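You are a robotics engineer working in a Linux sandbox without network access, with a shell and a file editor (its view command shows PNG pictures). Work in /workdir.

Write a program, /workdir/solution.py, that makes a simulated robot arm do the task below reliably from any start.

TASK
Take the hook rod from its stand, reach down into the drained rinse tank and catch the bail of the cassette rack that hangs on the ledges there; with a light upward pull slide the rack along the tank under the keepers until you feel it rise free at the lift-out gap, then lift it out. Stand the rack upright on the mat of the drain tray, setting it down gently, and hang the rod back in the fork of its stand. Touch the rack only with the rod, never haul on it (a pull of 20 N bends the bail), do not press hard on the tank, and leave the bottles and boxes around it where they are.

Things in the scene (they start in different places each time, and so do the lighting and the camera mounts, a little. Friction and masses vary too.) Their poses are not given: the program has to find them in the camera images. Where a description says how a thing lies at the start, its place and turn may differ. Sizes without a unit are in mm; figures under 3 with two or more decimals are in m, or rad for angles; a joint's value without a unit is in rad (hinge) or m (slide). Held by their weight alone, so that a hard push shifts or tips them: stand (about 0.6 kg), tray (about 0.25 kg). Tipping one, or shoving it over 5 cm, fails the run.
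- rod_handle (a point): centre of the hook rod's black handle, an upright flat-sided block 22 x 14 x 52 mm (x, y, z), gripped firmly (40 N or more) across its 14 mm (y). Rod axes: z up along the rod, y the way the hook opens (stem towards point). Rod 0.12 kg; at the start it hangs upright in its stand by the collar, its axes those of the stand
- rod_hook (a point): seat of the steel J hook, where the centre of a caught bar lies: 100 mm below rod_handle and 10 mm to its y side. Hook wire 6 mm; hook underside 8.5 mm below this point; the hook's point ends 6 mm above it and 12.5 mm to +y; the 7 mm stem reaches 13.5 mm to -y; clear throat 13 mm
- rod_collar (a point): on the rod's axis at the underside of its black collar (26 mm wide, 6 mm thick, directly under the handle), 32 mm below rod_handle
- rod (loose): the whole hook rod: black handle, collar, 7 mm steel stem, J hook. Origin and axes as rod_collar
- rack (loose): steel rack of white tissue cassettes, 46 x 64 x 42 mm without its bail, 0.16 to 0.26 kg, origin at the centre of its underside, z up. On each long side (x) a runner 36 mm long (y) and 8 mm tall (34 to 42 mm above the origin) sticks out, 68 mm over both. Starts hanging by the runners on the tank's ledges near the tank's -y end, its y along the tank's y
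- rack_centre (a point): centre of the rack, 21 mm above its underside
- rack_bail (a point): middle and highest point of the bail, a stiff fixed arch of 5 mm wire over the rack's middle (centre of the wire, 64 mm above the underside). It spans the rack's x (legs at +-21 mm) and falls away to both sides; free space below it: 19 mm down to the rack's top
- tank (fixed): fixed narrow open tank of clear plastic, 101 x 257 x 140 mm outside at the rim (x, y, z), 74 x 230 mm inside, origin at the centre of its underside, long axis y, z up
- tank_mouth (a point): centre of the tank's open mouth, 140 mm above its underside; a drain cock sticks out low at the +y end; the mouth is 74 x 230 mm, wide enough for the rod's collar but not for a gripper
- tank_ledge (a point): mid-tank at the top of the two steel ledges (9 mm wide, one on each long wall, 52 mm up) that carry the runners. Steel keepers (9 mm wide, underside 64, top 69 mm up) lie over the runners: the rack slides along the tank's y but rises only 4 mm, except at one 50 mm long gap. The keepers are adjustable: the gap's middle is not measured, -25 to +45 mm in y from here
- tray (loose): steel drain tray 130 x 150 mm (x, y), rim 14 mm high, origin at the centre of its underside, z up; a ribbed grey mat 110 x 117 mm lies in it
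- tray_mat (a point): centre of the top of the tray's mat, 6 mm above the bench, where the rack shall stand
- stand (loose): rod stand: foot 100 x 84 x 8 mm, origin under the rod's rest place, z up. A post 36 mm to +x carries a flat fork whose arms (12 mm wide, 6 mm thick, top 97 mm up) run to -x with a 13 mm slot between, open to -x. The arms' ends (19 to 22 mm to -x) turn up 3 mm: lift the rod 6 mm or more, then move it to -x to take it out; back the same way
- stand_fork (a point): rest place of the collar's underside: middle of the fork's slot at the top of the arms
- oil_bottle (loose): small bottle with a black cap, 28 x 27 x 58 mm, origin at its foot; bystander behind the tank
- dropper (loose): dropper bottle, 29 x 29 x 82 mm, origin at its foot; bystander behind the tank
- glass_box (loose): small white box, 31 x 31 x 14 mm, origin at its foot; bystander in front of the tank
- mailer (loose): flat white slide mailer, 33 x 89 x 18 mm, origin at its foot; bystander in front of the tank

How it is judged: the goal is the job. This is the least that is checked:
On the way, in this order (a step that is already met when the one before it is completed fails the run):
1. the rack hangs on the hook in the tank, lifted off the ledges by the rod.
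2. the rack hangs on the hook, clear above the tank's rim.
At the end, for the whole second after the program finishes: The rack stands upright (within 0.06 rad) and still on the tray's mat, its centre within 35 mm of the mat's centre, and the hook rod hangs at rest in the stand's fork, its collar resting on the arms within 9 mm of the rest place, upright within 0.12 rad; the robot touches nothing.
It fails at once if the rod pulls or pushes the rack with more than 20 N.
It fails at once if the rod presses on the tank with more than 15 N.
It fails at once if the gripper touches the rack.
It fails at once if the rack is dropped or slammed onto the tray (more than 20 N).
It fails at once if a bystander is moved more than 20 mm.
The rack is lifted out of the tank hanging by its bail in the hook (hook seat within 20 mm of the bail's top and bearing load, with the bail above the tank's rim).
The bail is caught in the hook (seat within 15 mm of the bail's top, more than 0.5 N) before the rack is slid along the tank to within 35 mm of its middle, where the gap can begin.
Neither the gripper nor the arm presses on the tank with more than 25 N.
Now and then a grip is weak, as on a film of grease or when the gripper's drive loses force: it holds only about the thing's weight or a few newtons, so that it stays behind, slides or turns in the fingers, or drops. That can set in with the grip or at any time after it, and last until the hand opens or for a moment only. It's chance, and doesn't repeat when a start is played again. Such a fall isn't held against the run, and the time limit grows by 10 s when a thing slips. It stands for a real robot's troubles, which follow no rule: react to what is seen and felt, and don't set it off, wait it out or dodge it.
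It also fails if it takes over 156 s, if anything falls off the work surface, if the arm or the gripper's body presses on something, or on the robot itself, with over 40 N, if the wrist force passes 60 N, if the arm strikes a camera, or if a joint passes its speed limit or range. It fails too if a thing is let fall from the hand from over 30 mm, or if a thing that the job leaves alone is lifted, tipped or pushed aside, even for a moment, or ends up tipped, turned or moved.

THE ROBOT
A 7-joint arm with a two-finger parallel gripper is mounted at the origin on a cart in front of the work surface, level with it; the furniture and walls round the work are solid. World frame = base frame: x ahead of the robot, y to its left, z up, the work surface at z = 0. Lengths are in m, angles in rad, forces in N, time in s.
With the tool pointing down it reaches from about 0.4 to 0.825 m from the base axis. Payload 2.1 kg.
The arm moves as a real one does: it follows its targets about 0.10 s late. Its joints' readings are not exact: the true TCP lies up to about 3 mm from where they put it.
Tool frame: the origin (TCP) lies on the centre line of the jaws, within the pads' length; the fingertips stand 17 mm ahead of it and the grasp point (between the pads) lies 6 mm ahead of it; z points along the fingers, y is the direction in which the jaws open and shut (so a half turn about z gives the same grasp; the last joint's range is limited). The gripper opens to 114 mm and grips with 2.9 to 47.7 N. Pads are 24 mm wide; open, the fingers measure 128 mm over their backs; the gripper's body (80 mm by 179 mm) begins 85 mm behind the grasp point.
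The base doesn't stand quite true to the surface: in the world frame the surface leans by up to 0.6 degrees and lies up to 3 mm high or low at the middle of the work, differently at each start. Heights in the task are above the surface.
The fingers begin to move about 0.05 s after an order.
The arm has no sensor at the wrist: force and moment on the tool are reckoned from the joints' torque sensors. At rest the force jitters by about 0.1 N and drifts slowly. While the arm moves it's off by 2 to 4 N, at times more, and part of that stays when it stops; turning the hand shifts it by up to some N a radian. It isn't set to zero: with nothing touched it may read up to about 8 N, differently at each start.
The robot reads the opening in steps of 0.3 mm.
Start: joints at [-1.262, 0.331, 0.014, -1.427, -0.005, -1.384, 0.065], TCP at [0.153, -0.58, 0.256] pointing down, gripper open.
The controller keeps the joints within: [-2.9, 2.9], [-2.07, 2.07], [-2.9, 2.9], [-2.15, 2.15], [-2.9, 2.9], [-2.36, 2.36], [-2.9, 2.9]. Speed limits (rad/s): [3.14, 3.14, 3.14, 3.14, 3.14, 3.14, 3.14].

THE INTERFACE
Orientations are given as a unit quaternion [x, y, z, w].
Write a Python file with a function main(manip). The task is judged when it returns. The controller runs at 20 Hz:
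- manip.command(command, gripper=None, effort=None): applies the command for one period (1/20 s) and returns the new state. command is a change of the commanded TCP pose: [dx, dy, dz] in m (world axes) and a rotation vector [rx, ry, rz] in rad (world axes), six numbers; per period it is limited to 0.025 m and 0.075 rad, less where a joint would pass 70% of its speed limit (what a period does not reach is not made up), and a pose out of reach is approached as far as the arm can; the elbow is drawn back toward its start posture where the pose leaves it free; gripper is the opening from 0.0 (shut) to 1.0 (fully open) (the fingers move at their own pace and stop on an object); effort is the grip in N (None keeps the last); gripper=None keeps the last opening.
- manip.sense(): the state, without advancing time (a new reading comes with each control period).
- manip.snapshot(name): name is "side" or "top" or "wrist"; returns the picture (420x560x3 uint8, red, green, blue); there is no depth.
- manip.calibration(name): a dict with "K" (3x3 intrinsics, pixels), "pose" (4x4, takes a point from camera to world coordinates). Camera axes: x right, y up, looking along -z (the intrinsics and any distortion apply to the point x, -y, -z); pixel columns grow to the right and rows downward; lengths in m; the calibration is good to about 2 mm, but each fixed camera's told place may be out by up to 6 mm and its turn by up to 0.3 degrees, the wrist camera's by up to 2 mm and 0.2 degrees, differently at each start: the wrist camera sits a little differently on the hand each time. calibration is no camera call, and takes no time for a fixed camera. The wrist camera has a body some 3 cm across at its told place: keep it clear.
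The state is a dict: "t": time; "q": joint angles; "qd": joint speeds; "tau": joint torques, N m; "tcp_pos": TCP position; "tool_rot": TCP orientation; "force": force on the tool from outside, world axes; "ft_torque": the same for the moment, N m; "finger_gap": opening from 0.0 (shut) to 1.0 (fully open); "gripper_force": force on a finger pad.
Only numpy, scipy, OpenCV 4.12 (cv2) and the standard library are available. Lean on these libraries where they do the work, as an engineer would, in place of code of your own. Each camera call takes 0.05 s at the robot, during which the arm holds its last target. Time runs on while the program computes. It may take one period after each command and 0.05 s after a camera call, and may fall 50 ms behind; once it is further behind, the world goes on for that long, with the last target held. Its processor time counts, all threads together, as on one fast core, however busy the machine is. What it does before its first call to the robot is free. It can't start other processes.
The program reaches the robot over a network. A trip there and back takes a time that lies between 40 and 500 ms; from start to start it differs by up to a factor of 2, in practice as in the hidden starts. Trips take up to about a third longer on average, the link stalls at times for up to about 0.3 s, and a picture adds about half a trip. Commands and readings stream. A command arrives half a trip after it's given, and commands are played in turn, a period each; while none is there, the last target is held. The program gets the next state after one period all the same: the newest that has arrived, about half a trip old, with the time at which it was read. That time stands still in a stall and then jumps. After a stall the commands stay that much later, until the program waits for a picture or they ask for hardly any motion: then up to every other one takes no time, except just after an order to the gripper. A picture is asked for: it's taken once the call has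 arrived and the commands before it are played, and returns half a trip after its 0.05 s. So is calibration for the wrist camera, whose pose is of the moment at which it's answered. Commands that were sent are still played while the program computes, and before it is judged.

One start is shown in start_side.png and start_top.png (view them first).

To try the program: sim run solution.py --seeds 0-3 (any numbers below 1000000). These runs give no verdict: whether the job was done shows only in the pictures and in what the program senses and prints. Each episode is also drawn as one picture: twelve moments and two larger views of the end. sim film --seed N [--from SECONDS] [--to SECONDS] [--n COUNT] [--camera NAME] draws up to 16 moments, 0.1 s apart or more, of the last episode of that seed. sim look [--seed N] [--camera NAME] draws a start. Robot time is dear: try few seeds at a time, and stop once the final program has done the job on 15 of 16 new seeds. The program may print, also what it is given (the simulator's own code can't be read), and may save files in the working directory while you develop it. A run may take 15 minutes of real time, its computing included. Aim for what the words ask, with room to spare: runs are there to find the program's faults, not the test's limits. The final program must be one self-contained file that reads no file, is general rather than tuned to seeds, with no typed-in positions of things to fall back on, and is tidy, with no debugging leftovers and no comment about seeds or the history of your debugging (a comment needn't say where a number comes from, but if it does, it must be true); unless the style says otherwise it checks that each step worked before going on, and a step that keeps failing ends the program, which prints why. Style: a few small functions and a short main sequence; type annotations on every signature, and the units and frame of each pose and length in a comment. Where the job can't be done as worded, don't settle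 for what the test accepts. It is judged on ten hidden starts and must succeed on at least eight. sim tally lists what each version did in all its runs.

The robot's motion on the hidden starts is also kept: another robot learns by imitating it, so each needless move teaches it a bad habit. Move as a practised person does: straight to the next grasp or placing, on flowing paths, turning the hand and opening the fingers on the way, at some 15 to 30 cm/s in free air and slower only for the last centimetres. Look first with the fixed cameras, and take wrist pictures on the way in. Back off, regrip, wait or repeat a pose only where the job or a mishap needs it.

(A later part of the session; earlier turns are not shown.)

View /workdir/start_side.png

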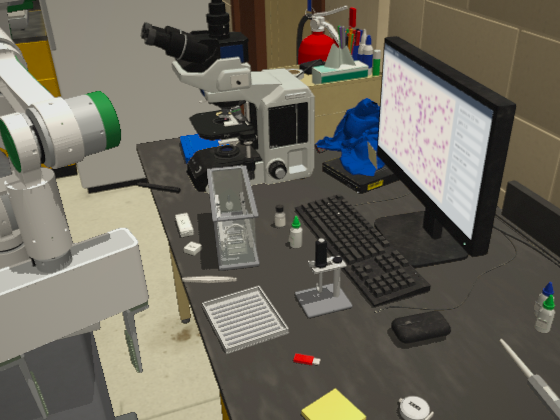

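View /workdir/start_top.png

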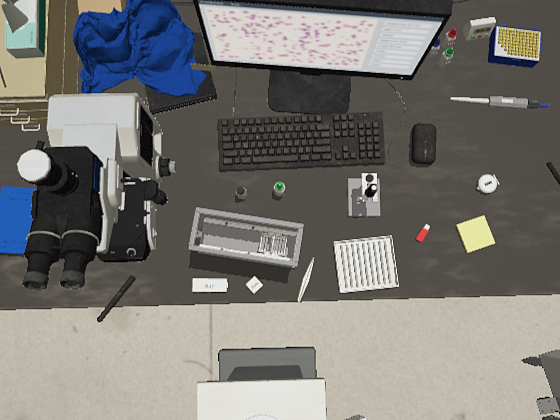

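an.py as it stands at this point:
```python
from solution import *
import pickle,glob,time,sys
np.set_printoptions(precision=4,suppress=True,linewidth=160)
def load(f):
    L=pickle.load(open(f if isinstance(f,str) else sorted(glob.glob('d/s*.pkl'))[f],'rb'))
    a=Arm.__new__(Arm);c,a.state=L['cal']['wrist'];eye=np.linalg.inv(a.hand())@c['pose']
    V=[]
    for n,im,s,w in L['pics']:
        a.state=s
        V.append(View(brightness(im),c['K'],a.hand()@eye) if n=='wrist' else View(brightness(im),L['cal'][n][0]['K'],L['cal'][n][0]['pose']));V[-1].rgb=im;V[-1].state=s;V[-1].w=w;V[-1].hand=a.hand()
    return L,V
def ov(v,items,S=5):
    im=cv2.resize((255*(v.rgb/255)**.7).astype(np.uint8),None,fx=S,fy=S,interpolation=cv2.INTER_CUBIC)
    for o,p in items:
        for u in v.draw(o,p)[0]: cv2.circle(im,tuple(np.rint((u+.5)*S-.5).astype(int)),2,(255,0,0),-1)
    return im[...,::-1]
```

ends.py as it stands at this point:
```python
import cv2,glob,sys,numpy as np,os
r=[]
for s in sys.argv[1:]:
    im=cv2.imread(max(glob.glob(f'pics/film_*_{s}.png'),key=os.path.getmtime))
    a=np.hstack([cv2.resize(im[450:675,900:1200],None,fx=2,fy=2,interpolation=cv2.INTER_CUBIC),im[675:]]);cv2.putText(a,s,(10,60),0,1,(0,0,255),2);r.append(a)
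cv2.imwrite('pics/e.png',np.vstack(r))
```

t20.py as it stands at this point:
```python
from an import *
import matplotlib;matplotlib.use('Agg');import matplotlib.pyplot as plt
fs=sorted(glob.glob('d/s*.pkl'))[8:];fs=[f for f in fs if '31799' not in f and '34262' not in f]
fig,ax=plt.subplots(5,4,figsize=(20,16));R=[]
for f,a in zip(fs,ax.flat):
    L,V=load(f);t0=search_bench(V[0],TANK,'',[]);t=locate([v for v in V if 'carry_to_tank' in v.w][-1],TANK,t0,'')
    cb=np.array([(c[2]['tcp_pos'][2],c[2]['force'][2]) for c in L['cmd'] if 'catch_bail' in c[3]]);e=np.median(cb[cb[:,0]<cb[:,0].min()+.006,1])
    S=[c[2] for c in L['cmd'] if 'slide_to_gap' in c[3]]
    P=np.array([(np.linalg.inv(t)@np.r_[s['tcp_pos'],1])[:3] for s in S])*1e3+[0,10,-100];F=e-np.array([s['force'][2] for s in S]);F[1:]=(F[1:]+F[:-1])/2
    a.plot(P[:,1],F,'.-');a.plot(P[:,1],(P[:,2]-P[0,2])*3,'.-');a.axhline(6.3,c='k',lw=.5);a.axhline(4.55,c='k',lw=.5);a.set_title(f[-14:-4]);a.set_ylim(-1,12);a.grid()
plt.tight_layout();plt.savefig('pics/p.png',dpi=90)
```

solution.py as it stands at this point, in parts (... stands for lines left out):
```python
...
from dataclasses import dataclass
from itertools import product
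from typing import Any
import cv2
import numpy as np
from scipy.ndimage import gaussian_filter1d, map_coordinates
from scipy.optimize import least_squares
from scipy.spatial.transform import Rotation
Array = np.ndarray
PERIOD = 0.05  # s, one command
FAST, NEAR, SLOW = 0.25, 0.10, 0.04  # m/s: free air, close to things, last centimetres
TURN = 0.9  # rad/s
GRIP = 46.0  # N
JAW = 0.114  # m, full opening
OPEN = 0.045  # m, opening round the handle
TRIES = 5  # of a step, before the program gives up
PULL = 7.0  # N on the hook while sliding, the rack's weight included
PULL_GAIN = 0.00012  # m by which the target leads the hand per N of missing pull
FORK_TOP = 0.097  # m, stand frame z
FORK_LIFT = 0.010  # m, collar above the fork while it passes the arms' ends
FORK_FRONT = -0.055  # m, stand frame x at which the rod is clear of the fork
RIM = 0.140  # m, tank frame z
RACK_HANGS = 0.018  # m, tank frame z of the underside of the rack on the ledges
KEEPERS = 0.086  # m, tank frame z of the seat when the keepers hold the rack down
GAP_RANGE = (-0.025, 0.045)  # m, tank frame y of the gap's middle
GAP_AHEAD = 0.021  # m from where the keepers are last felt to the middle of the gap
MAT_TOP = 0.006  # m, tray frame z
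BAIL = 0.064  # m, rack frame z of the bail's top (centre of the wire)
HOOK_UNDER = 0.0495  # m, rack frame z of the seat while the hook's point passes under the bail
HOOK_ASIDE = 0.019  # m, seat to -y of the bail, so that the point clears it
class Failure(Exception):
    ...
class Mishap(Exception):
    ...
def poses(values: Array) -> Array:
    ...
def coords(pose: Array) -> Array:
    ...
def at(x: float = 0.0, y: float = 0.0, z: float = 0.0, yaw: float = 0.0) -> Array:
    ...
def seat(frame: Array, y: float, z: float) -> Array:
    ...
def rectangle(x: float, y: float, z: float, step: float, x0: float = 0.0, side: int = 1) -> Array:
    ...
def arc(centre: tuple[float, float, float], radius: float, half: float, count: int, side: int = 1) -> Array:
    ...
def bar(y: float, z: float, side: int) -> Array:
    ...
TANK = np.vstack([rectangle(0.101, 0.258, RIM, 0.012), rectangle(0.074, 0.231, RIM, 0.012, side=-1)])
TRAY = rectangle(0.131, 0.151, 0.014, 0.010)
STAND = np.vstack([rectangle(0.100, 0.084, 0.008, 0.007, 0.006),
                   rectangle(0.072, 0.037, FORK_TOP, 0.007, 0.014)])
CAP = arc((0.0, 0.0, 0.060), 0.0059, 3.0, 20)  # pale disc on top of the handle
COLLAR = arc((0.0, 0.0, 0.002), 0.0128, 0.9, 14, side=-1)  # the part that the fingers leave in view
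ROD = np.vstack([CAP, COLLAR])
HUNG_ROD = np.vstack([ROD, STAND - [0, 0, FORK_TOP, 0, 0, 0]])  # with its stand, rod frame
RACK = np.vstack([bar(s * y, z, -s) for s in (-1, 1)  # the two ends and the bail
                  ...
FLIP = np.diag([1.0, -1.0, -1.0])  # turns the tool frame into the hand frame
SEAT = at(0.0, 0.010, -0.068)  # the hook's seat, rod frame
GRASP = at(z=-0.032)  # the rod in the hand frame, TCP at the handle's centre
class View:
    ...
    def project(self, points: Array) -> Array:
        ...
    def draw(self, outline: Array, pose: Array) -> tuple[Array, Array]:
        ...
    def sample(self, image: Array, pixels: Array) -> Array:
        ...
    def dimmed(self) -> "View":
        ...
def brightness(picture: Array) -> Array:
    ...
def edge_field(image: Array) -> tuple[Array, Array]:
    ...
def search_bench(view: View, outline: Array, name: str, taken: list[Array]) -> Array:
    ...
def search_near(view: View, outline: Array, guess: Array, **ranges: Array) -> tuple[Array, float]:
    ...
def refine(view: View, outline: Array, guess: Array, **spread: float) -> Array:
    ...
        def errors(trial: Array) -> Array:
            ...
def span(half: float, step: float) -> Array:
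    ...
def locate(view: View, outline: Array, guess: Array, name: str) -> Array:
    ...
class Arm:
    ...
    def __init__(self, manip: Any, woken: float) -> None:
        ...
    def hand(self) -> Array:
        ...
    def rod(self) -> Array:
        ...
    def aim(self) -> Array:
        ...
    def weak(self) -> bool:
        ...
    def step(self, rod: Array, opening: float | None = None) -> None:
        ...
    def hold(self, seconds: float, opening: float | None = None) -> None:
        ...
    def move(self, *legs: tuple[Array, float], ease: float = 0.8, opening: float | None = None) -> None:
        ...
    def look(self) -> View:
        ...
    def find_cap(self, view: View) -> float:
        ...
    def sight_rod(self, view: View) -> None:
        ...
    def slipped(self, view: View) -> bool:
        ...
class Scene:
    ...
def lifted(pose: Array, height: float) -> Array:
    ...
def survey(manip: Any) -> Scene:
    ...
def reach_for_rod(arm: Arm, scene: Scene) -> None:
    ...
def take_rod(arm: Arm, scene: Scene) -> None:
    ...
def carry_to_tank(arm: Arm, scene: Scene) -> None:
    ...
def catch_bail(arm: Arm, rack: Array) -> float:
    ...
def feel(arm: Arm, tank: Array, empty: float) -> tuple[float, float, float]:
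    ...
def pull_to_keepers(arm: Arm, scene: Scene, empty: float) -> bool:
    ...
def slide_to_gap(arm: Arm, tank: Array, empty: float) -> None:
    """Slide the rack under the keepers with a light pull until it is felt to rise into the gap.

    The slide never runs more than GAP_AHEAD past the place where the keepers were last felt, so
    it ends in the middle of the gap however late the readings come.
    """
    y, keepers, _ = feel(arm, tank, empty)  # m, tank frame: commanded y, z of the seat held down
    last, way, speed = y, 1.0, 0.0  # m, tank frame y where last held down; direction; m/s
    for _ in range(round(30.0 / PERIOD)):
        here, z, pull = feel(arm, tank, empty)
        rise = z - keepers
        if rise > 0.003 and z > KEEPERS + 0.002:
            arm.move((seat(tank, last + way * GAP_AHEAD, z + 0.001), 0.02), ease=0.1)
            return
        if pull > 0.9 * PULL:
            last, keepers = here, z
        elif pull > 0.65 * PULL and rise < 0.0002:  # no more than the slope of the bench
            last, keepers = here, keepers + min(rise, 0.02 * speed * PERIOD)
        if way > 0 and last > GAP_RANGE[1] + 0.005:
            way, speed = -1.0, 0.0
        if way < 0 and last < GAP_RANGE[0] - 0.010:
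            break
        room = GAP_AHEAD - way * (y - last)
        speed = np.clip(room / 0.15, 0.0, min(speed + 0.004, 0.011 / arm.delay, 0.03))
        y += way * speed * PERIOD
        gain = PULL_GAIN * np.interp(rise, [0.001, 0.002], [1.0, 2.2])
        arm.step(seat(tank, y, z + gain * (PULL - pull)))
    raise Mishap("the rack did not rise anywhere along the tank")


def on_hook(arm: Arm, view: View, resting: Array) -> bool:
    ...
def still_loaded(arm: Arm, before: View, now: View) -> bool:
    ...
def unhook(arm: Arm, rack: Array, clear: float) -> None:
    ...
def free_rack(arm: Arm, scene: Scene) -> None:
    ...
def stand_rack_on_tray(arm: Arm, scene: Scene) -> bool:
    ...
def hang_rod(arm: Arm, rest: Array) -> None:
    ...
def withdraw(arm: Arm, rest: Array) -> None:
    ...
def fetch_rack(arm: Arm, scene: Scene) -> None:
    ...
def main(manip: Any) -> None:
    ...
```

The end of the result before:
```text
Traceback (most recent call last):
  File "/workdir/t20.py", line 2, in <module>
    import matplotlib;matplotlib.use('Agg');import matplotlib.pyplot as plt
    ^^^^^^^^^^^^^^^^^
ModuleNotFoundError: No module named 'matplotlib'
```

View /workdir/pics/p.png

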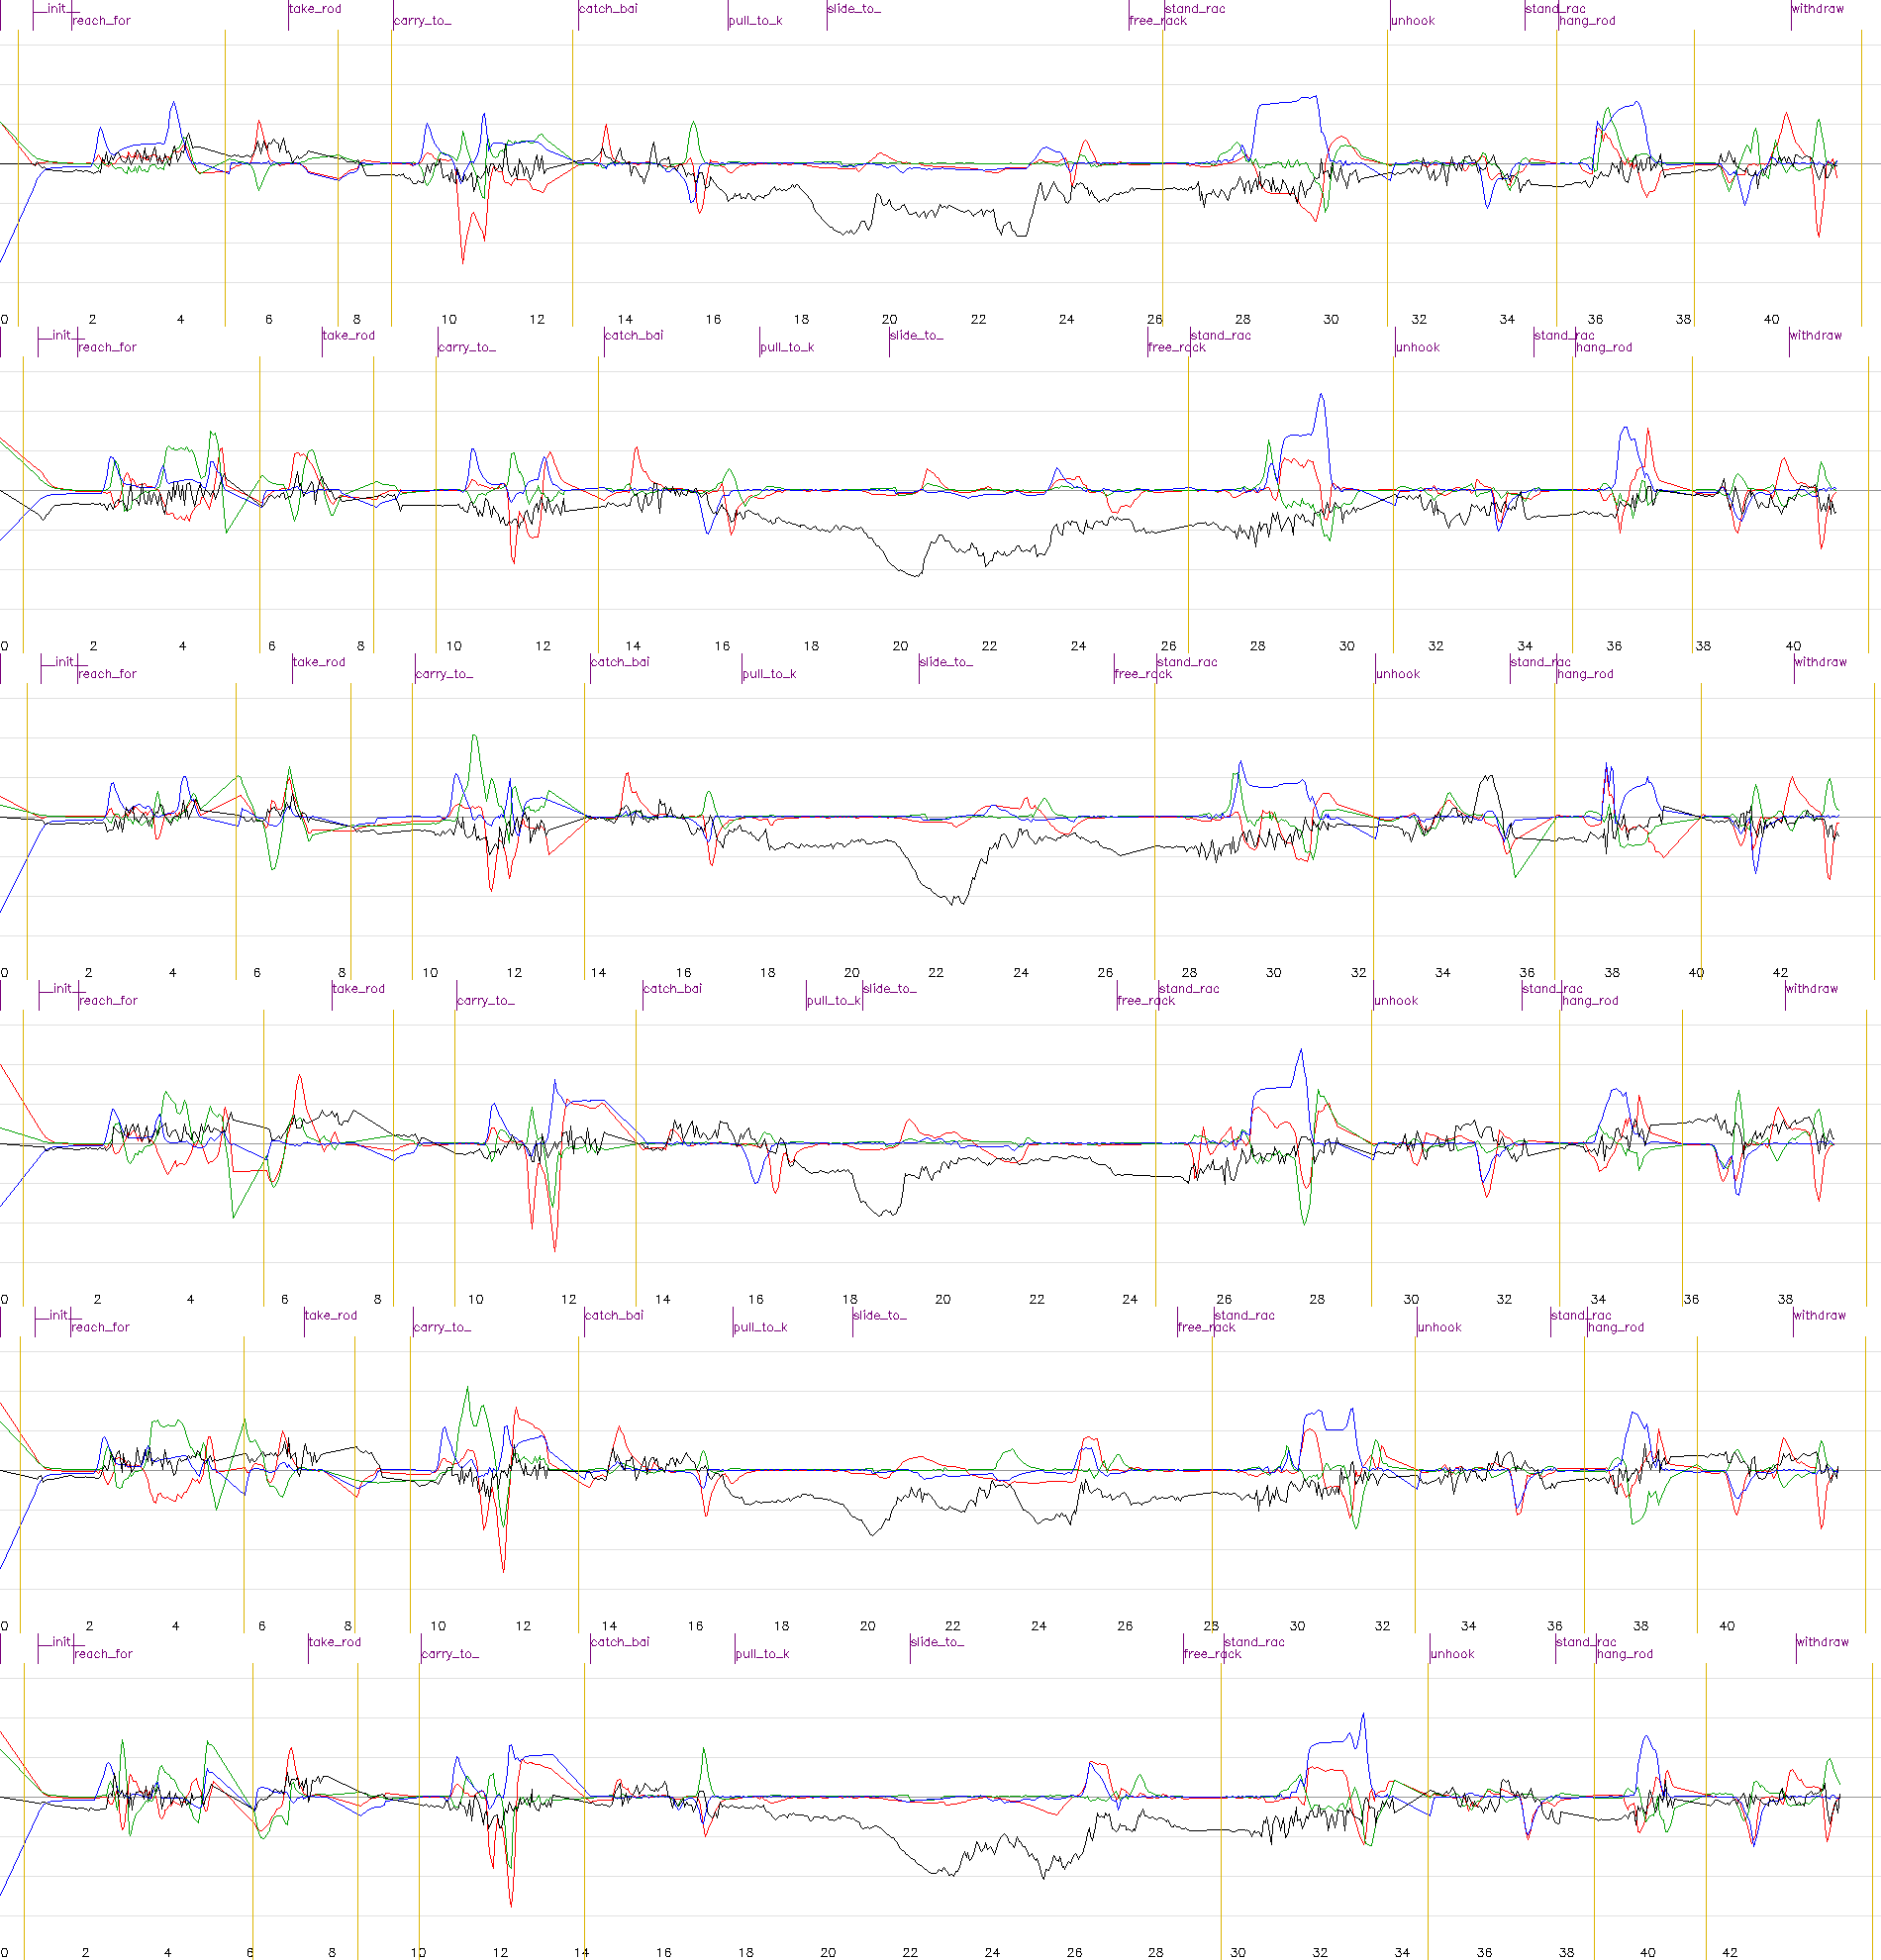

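```bash
cd /workdir && cat > t20.py <<'E'
from an import *
fs=sorted(glob.glob('d/s*.pkl'))[8:];fs=[f for f in fs if '31799' not in f and '34262' not in f]
ims=[];R=[]
for f in fs:
    L,V=load(f);t0=search_bench(V[0],TANK,'',[]);v=[v for v in V if 'carry_to_tank' in v.w][-1];t=locate(v,TANK,t0,'')
    cb=np.array([(c[2]['tcp_pos'][2],c[2]['force'][2]) for c in L['cmd'] if 'catch_bail' in c[3]]);e=np.median(cb[cb[:,0]<cb[:,0].min()+.006,1])
    S=[c[2] for c in L['cmd'] if 'slide_to_gap' in c[3]]
    P=np.array([(np.linalg.inv(t)@np.r_[s['tcp_pos'],1])[:3] for s in S])*1e3+[0,10,-100];F=e-np.array([s['force'][2] for s in S]);F[1:]=(F[1:]+F[:-1])/2
    im=np.full((300,480,3),255,np.uint8)
    def pl(x,y,c): cv2.polylines(im,[np.c_[(np.array(x)+80)*3,280-np.array(y)*22].astype(np.int32)],False,c,1)
    for h in (0,4.55,6.3): pl([-80,80],[h,h],(180,180,180))
    pl(P[:,1],F,(0,0,0));pl(P[:,1],(P[:,2]-P[0,2])*3,(0,0,255));cv2.putText(im,f[-14:-4],(5,15),0,.5,(255,0,0))
    X,Y=np.meshgrid(np.arange(-.018,-.045,-1/3000),np.arange(480)/3000-.08,indexing='ij')
    Q=np.dstack([X,Y,X*0+.069])@t[:3,:3].T+t[:3,3]
    ims.append(np.vstack([im,cv2.remap((255*(v.rgb/255)**.7).astype(np.uint8),v.project(Q).astype(np.float32),None,cv2.INTER_CUBIC)]))
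ims+=[ims[0]*0]*4
cv2.imwrite('pics/p.png',np.vstack([np.hstack(ims[i*4:i*4+4]) for i in range(5)]))
E
python3 t20.py
```

View /workdir/pics/p.png

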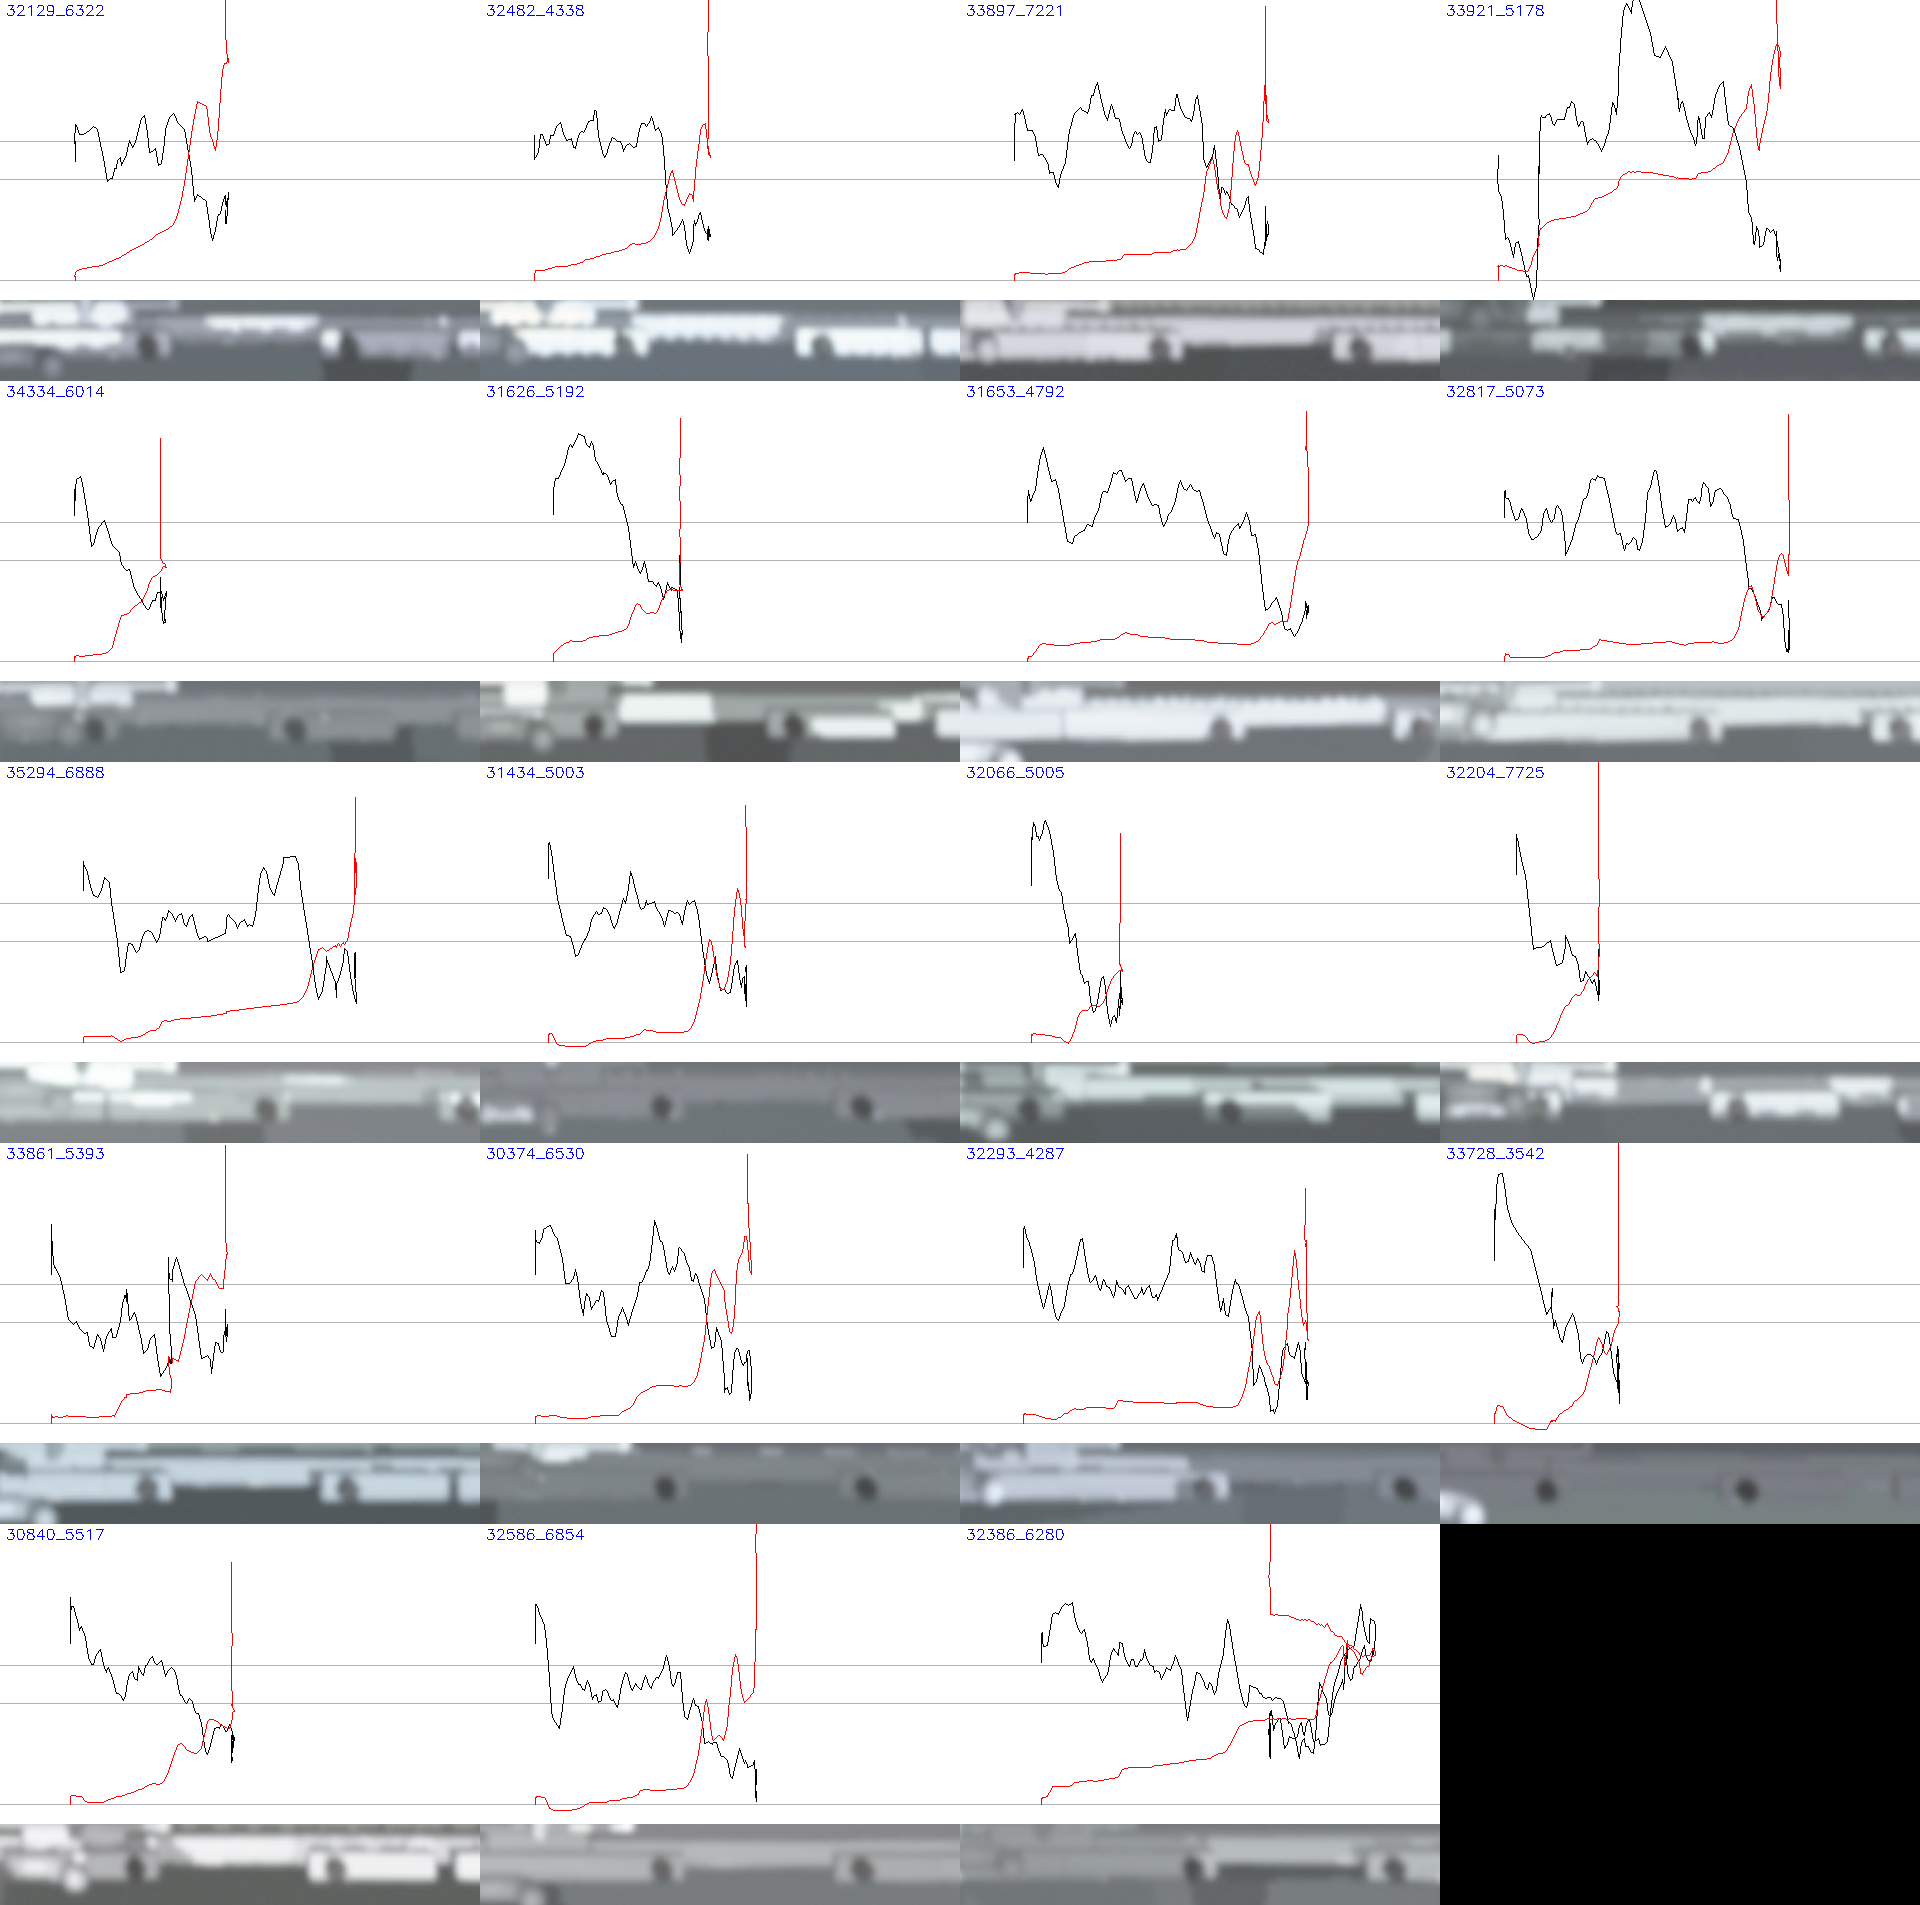

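```bash
cd /workdir && sed -i 's/pull > 0.65 \* PULL and rise < 0.0002:  # no more than the slope of the bench/pull > 0.72 * PULL and rise < 0.0002:  # still held down, though the bench may slope/' solution.py && grep -n "0.72" solution.py && md5sum solution.py && sim run solution.py --seeds 101-104 | grep -v drawn; python3 ends.py 101 102 103 104
```

View /workdir/pics/e.png

```text
109:                 + [arc((x, y, 0.033), 0.0023, 2.6, 6) for x in (-0.0172, 0.0172)  # pale cassette corners
467:        elif pull > 0.72 * PULL and rise < 0.0002:  # still held down, though the bench may slope
a826b48a993ee84d719ece9b608cbcc6  solution.py
seed 101: ran (49.94 s, 0.63 s of it while the program computed)
  peaks (forces smoothed over 0.04 s; joint_speed as a share of its limit): {'wrist_N': 9.78, 'joint_speed': 0.23}
  printed:
    Done: the rack stands on the tray and the rod hangs in its stand.
seed 102: ran (50.36 s, 0.63 s of it while the program computed)
  peaks (forces smoothed over 0.04 s; joint_speed as a share of its limit): {'wrist_N': 8.42, 'joint_speed': 0.18}
  printed:
    Done: the rack stands on the tray and the rod hangs in its stand.
seed 103: ran (50.35 s, 0.61 s of it while the program computed)
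  peaks (forces smoothed over 0.04 s; joint_speed as a share of its limit): {'wrist_N': 9.58, 'joint_speed': 0.21}
  printed:
    The grip on the rod is poor: gripping again.
    The grip on the rod is poor: gripping again.
    Done: the rack stands on the tray and the rod hangs in its stand.
seed 104: ran (49.9 s, 0.62 s of it while the program computed)
  peaks (forces smoothed over 0.04 s; joint_speed as a share of its limit): {'wrist_N': 8.35, 'joint_speed': 0.31}
  printed:
    Done: the rack stands on the tray and the rod hangs in its stand.
4 run
```

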